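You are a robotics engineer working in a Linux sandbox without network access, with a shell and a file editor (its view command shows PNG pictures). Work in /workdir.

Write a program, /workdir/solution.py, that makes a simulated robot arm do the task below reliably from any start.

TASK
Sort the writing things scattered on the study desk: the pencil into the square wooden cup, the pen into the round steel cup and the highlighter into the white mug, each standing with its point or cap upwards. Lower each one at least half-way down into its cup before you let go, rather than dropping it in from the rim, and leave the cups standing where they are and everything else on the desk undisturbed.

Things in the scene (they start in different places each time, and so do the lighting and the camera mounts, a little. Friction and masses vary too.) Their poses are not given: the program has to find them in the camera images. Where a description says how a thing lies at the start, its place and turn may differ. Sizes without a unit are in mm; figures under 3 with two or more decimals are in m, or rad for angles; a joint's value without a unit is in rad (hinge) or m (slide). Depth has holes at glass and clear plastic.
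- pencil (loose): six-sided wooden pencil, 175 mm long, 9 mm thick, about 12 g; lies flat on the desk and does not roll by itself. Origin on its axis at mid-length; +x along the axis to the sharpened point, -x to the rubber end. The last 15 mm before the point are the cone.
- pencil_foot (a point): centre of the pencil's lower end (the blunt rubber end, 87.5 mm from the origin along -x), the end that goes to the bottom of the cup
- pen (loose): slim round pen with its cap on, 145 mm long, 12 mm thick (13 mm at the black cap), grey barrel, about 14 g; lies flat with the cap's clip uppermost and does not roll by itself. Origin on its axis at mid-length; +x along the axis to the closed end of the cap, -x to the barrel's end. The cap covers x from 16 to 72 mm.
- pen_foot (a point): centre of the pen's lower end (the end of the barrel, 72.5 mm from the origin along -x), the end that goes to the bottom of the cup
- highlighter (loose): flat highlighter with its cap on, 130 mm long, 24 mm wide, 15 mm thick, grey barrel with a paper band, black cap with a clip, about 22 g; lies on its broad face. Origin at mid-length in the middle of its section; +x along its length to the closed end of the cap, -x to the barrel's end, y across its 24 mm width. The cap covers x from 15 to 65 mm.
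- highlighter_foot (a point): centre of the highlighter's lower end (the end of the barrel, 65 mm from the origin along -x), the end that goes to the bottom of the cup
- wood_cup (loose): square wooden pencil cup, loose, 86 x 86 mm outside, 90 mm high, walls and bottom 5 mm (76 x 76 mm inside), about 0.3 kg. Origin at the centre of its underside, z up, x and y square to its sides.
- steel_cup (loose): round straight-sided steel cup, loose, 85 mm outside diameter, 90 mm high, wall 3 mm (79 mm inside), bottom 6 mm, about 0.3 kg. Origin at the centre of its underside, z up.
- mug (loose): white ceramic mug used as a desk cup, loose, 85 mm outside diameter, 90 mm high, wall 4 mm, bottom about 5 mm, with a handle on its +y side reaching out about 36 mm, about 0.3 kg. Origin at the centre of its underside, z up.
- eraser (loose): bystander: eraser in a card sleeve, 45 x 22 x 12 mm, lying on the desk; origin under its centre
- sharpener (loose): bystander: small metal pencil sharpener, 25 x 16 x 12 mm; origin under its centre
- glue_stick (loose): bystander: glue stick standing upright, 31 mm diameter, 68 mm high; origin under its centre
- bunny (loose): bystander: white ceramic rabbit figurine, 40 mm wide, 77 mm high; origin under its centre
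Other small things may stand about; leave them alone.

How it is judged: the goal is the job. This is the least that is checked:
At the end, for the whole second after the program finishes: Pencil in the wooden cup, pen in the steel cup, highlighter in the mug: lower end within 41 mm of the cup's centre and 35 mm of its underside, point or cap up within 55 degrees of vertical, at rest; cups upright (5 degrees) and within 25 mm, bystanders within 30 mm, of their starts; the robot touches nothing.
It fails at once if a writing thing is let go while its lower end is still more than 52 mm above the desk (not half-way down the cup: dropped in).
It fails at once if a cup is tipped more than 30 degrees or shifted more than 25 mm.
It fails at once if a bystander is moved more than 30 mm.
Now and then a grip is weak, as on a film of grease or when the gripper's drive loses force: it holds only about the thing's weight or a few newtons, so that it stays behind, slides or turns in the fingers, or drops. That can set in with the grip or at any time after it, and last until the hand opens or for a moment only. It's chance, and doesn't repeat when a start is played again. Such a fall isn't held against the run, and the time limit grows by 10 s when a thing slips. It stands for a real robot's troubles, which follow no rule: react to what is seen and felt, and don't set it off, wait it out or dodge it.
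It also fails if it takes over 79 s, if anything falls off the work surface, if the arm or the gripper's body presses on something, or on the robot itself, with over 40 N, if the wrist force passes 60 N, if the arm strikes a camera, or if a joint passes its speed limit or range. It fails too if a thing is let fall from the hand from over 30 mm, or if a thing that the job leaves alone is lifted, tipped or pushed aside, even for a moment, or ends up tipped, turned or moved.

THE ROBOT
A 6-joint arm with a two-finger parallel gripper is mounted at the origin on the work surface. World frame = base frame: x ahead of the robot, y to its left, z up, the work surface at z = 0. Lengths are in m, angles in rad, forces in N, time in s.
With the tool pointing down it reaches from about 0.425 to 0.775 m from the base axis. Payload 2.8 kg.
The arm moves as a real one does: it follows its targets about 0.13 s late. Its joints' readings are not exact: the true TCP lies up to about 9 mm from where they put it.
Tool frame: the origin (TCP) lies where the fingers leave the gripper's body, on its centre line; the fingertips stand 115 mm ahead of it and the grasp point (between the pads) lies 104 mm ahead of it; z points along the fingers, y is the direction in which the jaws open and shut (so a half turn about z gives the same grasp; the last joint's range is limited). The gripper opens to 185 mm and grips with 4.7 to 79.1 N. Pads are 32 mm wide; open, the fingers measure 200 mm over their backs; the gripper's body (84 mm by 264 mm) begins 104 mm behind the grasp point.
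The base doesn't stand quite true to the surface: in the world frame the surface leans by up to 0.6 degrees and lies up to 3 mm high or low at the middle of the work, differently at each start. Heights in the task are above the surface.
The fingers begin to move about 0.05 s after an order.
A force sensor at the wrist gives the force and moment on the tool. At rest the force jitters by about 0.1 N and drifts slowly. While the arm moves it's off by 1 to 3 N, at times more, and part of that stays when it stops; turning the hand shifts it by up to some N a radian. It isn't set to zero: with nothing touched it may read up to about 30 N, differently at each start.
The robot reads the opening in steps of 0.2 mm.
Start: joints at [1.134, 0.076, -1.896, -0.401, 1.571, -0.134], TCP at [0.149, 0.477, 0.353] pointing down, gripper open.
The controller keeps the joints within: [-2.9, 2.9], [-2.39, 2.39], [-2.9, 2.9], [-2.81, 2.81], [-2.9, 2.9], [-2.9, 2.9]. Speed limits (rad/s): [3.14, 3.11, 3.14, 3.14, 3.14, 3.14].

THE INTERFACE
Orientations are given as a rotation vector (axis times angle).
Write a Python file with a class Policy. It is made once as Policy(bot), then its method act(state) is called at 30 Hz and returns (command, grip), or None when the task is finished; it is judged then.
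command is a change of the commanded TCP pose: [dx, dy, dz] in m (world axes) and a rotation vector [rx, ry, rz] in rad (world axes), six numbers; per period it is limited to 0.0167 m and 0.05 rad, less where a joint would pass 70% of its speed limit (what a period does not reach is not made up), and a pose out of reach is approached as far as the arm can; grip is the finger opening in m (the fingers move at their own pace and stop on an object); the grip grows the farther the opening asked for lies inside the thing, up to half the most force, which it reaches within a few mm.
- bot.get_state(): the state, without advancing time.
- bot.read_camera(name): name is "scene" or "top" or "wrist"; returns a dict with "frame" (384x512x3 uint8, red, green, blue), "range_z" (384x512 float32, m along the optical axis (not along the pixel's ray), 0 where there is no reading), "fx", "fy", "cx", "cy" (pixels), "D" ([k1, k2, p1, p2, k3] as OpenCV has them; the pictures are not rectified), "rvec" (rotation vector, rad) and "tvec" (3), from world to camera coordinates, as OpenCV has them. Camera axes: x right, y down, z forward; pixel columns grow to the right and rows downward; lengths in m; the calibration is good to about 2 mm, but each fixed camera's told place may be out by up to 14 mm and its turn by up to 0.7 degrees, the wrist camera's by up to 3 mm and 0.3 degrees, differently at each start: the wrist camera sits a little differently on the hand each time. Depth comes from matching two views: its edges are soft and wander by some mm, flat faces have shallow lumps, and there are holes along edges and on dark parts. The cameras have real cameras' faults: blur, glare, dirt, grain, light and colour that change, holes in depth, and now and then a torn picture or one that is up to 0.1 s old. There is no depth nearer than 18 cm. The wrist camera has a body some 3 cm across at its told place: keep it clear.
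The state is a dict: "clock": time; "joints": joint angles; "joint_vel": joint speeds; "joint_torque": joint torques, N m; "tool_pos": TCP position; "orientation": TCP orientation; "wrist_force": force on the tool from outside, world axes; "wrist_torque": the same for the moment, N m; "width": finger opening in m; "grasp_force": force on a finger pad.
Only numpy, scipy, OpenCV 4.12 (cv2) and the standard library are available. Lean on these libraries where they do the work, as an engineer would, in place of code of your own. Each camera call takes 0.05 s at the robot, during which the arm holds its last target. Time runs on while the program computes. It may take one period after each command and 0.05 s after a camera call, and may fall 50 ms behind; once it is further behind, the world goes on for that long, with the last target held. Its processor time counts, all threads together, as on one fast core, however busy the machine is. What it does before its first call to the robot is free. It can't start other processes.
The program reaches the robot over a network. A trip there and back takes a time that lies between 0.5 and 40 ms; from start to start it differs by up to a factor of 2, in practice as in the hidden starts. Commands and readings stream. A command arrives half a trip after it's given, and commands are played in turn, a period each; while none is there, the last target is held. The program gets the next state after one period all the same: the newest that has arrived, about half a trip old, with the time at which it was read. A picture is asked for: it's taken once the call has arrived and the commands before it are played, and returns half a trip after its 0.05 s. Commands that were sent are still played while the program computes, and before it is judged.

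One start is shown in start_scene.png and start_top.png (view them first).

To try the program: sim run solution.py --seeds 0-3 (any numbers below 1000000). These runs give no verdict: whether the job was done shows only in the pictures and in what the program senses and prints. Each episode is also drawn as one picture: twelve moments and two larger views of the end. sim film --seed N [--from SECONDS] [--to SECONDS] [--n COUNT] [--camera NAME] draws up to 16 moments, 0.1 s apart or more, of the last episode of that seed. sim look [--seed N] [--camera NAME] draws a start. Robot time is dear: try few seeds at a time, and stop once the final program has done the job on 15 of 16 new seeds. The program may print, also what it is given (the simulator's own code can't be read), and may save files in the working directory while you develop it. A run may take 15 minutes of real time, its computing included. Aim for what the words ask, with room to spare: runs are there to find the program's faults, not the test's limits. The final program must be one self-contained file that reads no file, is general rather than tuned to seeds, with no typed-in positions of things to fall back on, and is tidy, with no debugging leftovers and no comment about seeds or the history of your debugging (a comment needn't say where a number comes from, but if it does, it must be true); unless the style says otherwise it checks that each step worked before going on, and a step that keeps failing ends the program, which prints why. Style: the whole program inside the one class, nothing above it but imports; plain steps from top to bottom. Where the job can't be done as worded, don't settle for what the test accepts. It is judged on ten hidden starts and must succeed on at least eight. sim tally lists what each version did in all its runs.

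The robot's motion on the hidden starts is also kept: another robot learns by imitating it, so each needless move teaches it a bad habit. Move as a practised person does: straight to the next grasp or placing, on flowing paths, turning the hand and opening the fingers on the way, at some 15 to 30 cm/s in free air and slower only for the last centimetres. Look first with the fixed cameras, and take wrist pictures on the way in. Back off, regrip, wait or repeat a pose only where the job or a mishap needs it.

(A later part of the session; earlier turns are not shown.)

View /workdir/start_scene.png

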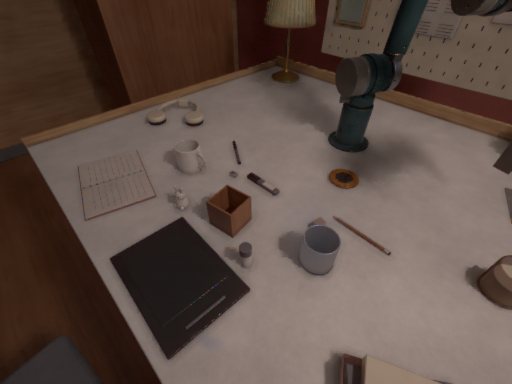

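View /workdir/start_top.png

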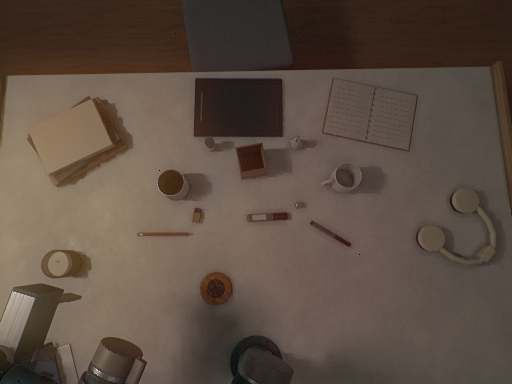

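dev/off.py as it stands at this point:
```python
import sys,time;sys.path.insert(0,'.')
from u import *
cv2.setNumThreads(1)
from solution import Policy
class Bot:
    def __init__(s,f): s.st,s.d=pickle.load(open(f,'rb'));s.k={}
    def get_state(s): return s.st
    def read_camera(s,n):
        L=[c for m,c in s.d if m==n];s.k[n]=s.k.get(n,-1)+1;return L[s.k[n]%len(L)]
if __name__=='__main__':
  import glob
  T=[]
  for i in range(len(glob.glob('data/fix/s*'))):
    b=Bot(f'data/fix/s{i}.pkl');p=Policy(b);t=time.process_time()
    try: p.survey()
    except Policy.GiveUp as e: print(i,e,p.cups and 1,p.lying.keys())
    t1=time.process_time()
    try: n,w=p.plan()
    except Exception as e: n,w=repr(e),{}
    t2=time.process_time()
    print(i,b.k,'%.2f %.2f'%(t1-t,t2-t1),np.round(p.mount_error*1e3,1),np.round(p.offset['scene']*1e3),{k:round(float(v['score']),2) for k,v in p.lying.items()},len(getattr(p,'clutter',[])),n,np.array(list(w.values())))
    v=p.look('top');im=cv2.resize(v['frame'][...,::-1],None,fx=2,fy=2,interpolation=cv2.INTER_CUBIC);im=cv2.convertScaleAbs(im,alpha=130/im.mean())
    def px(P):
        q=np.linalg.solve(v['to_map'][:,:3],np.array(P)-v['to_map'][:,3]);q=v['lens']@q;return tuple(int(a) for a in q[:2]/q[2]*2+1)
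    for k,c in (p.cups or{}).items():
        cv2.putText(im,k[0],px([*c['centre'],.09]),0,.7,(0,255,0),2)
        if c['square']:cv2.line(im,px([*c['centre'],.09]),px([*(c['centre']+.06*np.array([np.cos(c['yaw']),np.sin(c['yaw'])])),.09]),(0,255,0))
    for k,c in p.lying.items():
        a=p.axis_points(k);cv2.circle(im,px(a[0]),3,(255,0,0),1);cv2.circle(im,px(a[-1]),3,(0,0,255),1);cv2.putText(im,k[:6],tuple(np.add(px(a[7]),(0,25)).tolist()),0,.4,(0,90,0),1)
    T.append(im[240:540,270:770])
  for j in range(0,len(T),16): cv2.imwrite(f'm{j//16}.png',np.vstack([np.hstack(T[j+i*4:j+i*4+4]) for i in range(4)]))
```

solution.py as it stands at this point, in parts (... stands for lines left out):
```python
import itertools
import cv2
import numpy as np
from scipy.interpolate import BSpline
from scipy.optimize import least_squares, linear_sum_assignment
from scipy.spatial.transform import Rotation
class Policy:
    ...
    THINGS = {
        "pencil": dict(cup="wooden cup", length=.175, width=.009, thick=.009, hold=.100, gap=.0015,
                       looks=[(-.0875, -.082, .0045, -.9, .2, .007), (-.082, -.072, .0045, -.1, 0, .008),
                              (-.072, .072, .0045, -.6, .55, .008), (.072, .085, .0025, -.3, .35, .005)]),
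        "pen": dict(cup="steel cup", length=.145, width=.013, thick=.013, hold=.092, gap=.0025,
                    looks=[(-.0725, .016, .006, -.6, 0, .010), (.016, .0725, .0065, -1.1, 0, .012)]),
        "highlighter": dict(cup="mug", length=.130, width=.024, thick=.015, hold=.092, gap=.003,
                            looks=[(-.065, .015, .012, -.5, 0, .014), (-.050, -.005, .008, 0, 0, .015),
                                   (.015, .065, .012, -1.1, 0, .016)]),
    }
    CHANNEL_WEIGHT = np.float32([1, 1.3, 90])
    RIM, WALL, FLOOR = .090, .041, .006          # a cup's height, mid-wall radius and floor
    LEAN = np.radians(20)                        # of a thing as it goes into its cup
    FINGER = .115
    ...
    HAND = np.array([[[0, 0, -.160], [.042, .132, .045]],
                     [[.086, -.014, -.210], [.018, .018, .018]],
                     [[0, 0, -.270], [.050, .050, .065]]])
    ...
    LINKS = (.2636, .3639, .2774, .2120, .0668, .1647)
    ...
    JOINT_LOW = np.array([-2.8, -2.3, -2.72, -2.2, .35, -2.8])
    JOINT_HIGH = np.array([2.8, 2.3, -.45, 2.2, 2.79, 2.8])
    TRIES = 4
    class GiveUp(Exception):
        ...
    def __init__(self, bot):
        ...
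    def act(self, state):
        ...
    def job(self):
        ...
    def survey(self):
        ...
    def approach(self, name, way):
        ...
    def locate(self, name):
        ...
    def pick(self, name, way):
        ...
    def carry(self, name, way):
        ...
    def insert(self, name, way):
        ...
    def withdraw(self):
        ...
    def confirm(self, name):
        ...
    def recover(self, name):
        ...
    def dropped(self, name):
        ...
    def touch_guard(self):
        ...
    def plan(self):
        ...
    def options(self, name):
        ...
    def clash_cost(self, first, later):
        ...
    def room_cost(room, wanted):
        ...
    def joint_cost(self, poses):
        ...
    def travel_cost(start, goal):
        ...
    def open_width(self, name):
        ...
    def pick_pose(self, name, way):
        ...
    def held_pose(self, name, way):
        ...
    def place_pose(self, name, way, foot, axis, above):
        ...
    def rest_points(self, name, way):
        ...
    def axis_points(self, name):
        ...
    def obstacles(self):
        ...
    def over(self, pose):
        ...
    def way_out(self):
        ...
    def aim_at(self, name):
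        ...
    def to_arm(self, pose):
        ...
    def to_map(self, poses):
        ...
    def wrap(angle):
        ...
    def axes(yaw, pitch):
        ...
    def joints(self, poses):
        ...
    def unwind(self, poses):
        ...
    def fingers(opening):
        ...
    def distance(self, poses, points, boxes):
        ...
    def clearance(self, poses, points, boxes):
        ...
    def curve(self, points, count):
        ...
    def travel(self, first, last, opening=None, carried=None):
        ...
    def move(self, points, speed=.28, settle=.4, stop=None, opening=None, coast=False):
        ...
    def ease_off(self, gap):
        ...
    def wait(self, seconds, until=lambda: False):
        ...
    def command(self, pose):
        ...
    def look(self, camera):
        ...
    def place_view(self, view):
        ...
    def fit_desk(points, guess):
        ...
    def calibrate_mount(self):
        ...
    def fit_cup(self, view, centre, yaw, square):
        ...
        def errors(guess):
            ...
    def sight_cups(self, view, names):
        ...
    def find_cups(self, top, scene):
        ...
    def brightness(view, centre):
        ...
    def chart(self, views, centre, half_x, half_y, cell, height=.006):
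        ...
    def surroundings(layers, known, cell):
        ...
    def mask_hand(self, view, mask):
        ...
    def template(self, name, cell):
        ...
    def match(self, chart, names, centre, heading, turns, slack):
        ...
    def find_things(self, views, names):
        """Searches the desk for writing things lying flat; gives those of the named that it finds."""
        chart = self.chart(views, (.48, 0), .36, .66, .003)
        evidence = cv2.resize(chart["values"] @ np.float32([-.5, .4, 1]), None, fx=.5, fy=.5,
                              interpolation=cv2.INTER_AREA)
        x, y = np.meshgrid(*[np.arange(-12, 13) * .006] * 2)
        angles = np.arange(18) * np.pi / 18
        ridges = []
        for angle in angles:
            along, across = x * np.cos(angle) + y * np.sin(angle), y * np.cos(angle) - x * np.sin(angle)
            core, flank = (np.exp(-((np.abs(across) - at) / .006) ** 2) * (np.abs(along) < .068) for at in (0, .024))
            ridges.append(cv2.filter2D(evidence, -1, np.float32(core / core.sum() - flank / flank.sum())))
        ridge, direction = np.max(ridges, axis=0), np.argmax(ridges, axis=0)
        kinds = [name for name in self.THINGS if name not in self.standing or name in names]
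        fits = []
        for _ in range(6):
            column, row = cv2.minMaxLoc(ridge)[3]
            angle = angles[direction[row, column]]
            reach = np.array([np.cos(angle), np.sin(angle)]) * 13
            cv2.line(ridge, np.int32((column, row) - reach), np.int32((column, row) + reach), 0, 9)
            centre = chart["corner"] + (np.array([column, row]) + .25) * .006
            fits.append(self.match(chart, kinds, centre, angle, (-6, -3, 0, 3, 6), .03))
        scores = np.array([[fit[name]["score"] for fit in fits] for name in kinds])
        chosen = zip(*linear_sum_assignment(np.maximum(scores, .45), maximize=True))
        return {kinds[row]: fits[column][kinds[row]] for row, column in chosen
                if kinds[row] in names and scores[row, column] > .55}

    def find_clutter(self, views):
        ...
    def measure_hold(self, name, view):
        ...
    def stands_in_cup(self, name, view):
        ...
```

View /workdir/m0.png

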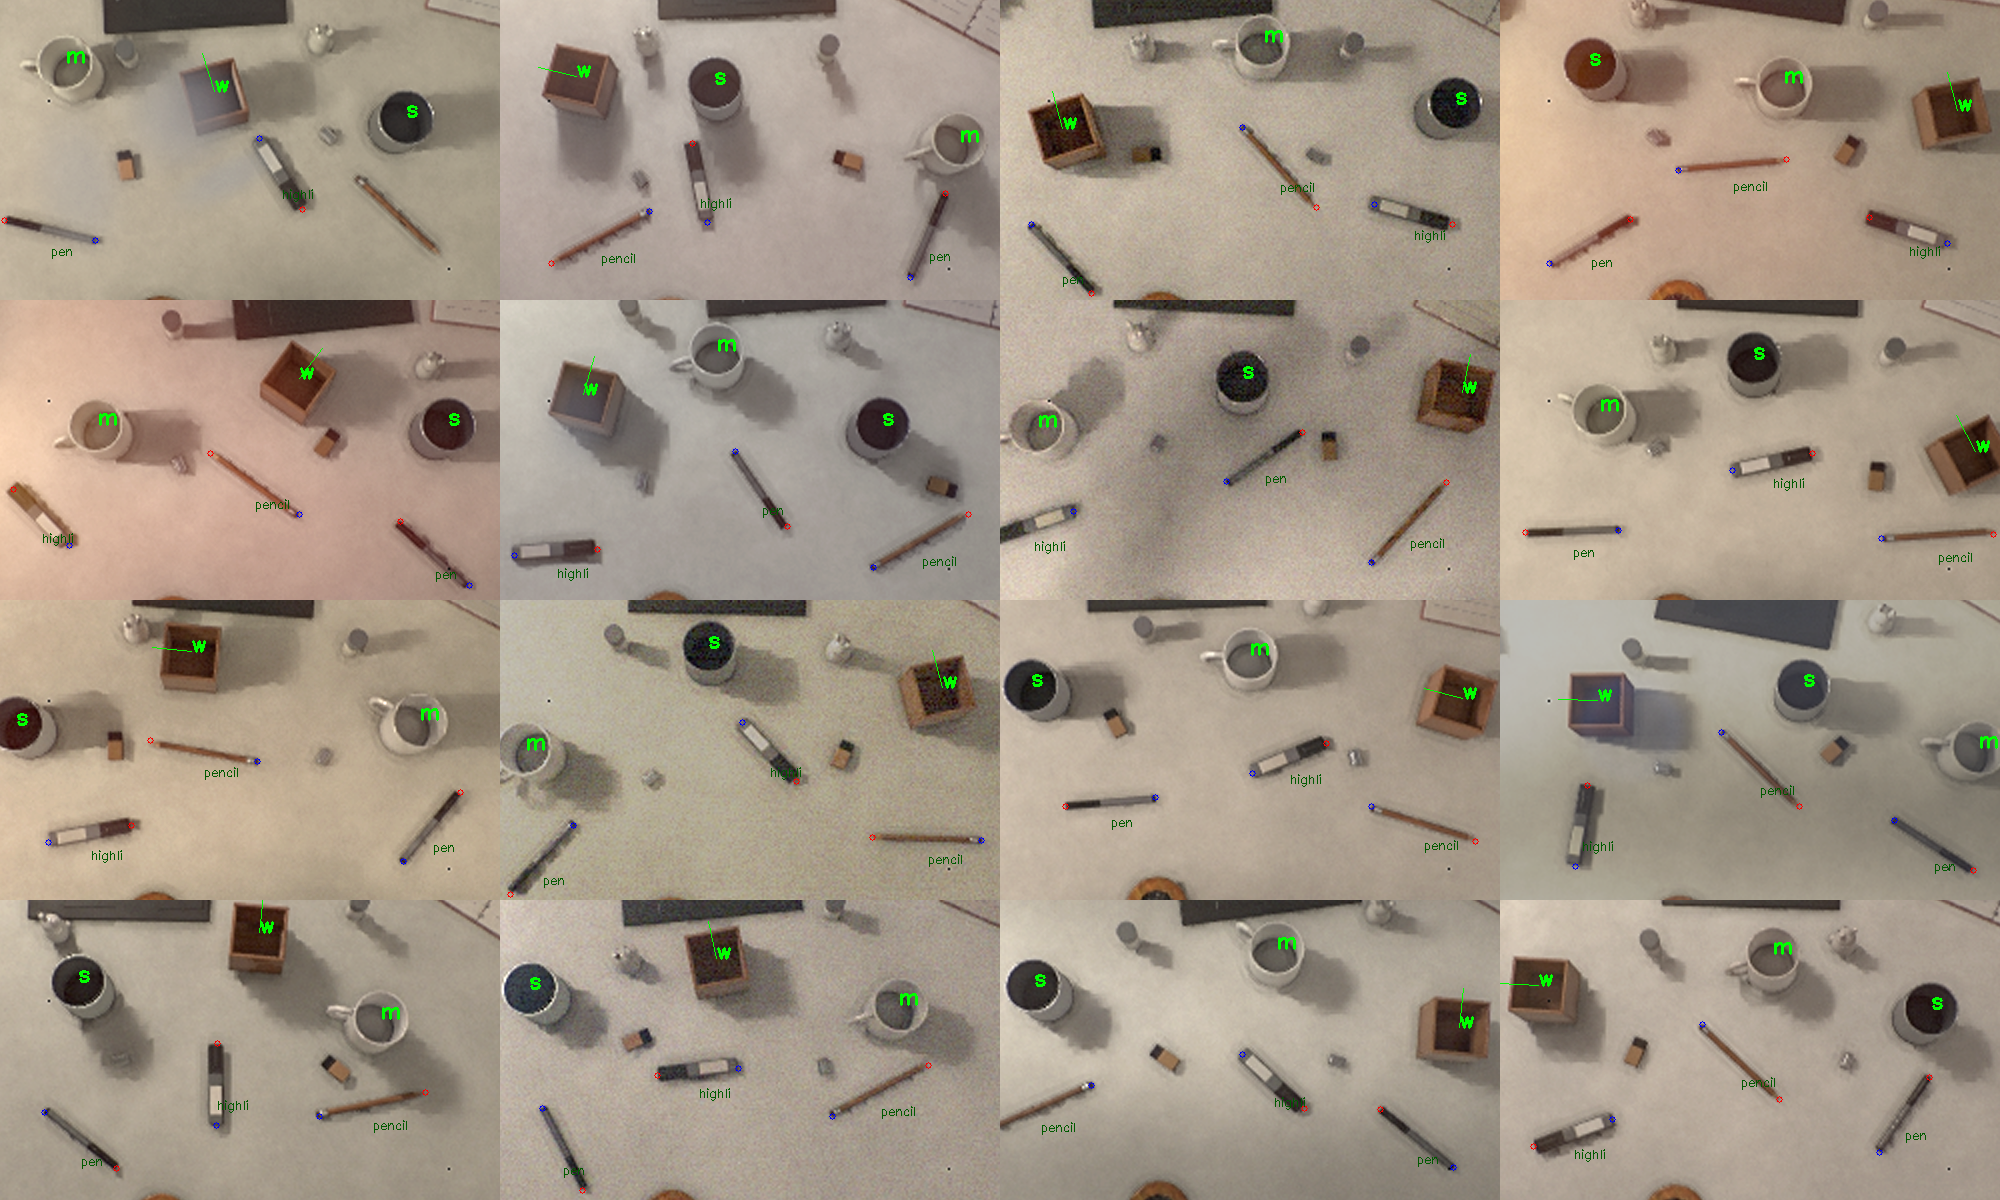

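```bash
cd /workdir; python3 - <<'E'
s=open('solution.py').read()
s=s.replace('''            core, flank = (np.exp(-((np.abs(across) - at) / .006) ** 2) * (np.abs(along) < .068) for at in (0, .024))
            ridges.append(cv2.filter2D(evidence, -1, np.float32(core / core.sum() - flank / flank.sum())))
        ridge, direction = np.max(ridges, axis=0), np.argmax(ridges, axis=0)
''','''            bar = np.exp(-(across / .006) ** 2) * (np.abs(along) < .068)
            mean = cv2.filter2D(evidence, -1, np.float32(bar / bar.sum()))
            aside = np.rint(4 * np.array([np.cos(angle), -np.sin(angle)])).astype(int)
            ridges.append(mean - np.maximum(np.roll(mean, aside, (0, 1)), np.roll(mean, -aside, (0, 1))))
        ridge, direction = np.max(ridges, axis=0), np.argmax(ridges, axis=0)
        radius = np.hypot(*(np.indices(ridge.shape)[::-1] * .006 + chart["corner"][:, None, None]))
        ridge[(radius < .3) | (radius > .8)] = 0
''')
s=s.replace("        for _ in range(6):\n            column, row","        for _ in range(7):\n            column, row")
open('solution.py','w').write(s)
E
cat > dev/t.py <<'E'
from off import *
A={k:[] for k in Policy.THINGS}
for i in range(16):
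    b=Bot(f'data/fix/s{i}.pkl');p=Policy(b);om=p.match;L=[]
    def m(ch,*a):
        r=om(ch,*a);L.append(r);p.ch=ch;return r
    p.match=m;p.survey();ch=p.ch
    print(i,[(max(r,key=lambda k:r[k]['score'])[:6],round(float(max(v['score'] for v in r.values())),2)) for r in L])
    for k,v in p.lying.items():
        a=v['heading'];t=np.array([[np.cos(a),-np.sin(a)],[np.sin(a),np.cos(a)]]);h=np.array([33,7])
        A[k].append(cv2.warpAffine(ch['values'],np.c_[t,(v['centre']-ch['corner'])/.003-t@h],(67,15),flags=17))
np.set_printoptions(precision=2,linewidth=250)
for k in A:
    M=np.mean(A[k],0)/Policy.CHANNEL_WEIGHT*[1,1,1e3];print(k)
    for c in range(3):print(np.round(M[7,2:-2:2,c],2));print('   across',np.round(M[:,22,c],2))
E
OMP_NUM_THREADS=1 python3 dev/t.py
```

```text
0 [('highli', 0.91), ('pen', 0.93), ('highli', 0.68), ('highli', 0.83), ('pencil', 0.85), ('pen', 0.71), ('highli', 0.68)]
1 [('highli', 0.97), ('pen', 0.87), ('pencil', 0.86), ('highli', 0.53), ('pen', 0.45), ('pen', 0.54), ('highli', 0.6)]
2 [('highli', 0.94), ('pencil', 0.57), ('pen', 0.86), ('pencil', 0.9), ('highli', 0.6), ('pen', 0.51), ('highli', 0.56)]
3 [('highli', 0.94), ('pen', 0.8), ('pencil', 0.86), ('pen', 0.65), ('highli', 0.56), ('pen', 0.56), ('pencil', 0.43)]
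4 [('highli', 0.88), ('pen', 0.89), ('pencil', 0.87), ('highli', 0.62), ('highli', 0.64), ('pen', 0.48), ('pen', 0.55)]
5 [('highli', 0.91), ('pen', 0.93), ('pencil', 0.8), ('highli', 0.55), ('pen', 0.47), ('pen', 0.5), ('pen', 0.5)]
6 [('highli', 0.94), ('pen', 0.89), ('highli', 0.72), ('pencil', 0.84), ('highli', 0.61), ('pen', 0.58), ('pen', 0.59)]
7 [('highli', 0.94), ('pen', 0.91), ('pencil', 0.81), ('highli', 0.68), ('pen', 0.5), ('pen', 0.57), ('pen', 0.46)]
8 [('highli', 0.93), ('pen', 0.87), ('pencil', 0.49), ('pencil', 0.89), ('pen', 0.48), ('pen', 0.55), ('pen', 0.5)]
9 [('highli', 0.96), ('highli', 0.67), ('pencil', 0.88), ('pen', 0.85), ('highli', 0.7), ('pen', 0.51), ('pen', 0.56)]
10 [('highli', 0.94), ('pen', 0.93), ('highli', 0.6), ('pencil', 0.86), ('highli', 0.52), ('highli', 0.62), ('highli', 0.87)]
11 [('highli', 0.93), ('pen', 0.93), ('pencil', 0.81), ('highli', 0.77), ('pen', 0.57), ('pen', 0.47), ('pen', 0.47)]
12 [('highli', 0.96), ('pen', 0.94), ('pencil', 0.84), ('pen', 0.46), ('pen', 0.59), ('highli', 0.56), ('pen', 0.56)]
13 [('highli', 0.94), ('pen', 0.92), ('pencil', 0.81), ('highli', 0.8), ('highli', 0.59), ('pencil', 0.41), ('pen', 0.52)]
14 [('highli', 0.95), ('pen', 0.93), ('highli', 0.73), ('pencil', 0.86), ('pen', 0.6), ('highli', 0.7), ('pen', 0.55)]
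15 [('highli', 0.95), ('pen', 0.86), ('pencil', 0.85), ('highli', 0.55), ('highli', 0.76), ('pen', 0.48), ('highli', 0.6)]
pencil
[-0.14 -0.58 -0.36 -0.28 -0.53 -0.58 -0.59 -0.58 -0.58 -0.57 -0.59 -0.59 -0.57 -0.57 -0.57 -0.57 -0.57 -0.58 -0.57 -0.57 -0.56 -0.57 -0.58 -0.59 -0.61 -0.62 -0.62 -0.58 -0.39 -0.27 -0.1  -0.01]
   across [ 0.01 -0.   -0.02 -0.04 -0.12 -0.28 -0.49 -0.59 -0.56 -0.36 -0.17 -0.07 -0.03 -0.01 -0.  ]
[0.03 0.17 0.03 0.01 0.25 0.38 0.41 0.4  0.4  0.37 0.39 0.43 0.4  0.39 0.41 0.42 0.4  0.4  0.4  0.39 0.39 0.41 0.41 0.42 0.41 0.4  0.42 0.37 0.27 0.17 0.04 0.  ]
   across [-0.   -0.    0.    0.01  0.04  0.12  0.29  0.39  0.33  0.15  0.05  0.01  0.    0.   -0.  ]
[ 1.06  3.95  6.31  6.56  6.53  5.66  5.85  5.83  5.87  5.27  6.22  5.88  6.14  5.9   5.7   5.62  5.07  5.31  5.89  6.04  6.39  6.69  5.91  5.45  5.62  5.46  5.41  5.55  4.96  3.03  0.77 -0.99]
   across [-0.23 -0.53 -0.57  0.18  0.55  2.28  4.98  6.22  5.19  2.63  0.56  0.09 -0.63 -0.67 -0.72]
pen
[ 0.01 -0.01 -0.07 -0.36 -0.75 -0.58 -0.53 -0.5  -0.51 -0.51 -0.5  -0.48 -0.48 -0.47 -0.48 -0.47 -0.48 -0.48 -0.63 -0.91 -0.99 -1.03 -1.03 -1.06 -1.06 -1.07 -1.09 -0.94 -0.34 -0.09 -0.02 -0.01]
   across [-0.01 -0.02 -0.04 -0.09 -0.2  -0.35 -0.47 -0.5  -0.48 -0.34 -0.18 -0.08 -0.03 -0.02 -0.  ]
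[-0.   -0.    0.    0.02  0.04  0.    0.01 -0.01  0.    0.   -0.01  0.01  0.02 -0.   -0.01 -0.01 -0.02 -0.01  0.03  0.09  0.1   0.1   0.1   0.14  0.14  0.14  0.1   0.07  0.04  0.01  0.    0.01]
   across [-0.   -0.   -0.   -0.    0.    0.01  0.   -0.01  0.    0.02  0.01  0.01  0.    0.    0.  ]
[-0.94 -0.51  0.02  3.43  7.61  8.35  7.71  7.14  7.62  7.8   8.02  8.29  8.04  8.21  8.1   7.06  7.99  7.47  7.32  7.7   9.07  9.45  9.98 10.05 10.21 10.29 10.58  8.48  3.19  0.05 -0.48 -1.05]
   across [-0.5  -0.71 -0.86  0.46  2.11  4.78  7.24  8.02  6.36  3.77  1.62  0.15 -0.6  -0.85 -0.89]
highlighter
[ 0.    0.   -0.02 -0.09 -0.26 -0.46 -0.41 -0.24 -0.05  0.03  0.04  0.05  0.06  0.06 -0.03 -0.19 -0.34 -0.4  -0.55 -0.79 -0.88 -0.95 -0.98 -1.   -1.02 -1.02 -0.84 -0.3  -0.12 -0.03  0.01  0.01]
   across [-0.09 -0.15 -0.22 -0.26 -0.21 -0.09  0.02  0.04  0.01 -0.09 -0.2  -0.26 -0.21 -0.12 -0.07]
[-0.   -0.    0.    0.01 -0.   -0.01 -0.01 -0.    0.    0.01  0.    0.    0.   -0.01 -0.   -0.01 -0.03 -0.02  0.01  0.05  0.07  0.11  0.12  0.12  0.11  0.11  0.1   0.05  0.02  0.01 -0.   -0.  ]
   across [ 0.01  0.02  0.03  0.03  0.02  0.    0.    0.   -0.   -0.    0.    0.01  0.01  0.01  0.  ]
[-0.14 -0.69  0.33  0.54  3.48  9.57 13.59 13.57 13.7  12.86 12.57 11.89 12.16 12.28 12.33 11.84 12.68 12.55 12.7  12.03 12.77 13.79 13.94 14.83 14.64 13.45  7.96  2.73 -0.41 -0.87 -0.68 -0.53]
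   across [-0.08  1.43  3.67  6.71  9.4  11.49 12.67 12.57 12.42 11.07  9.54  6.14  2.9   0.51 -0.67]
```

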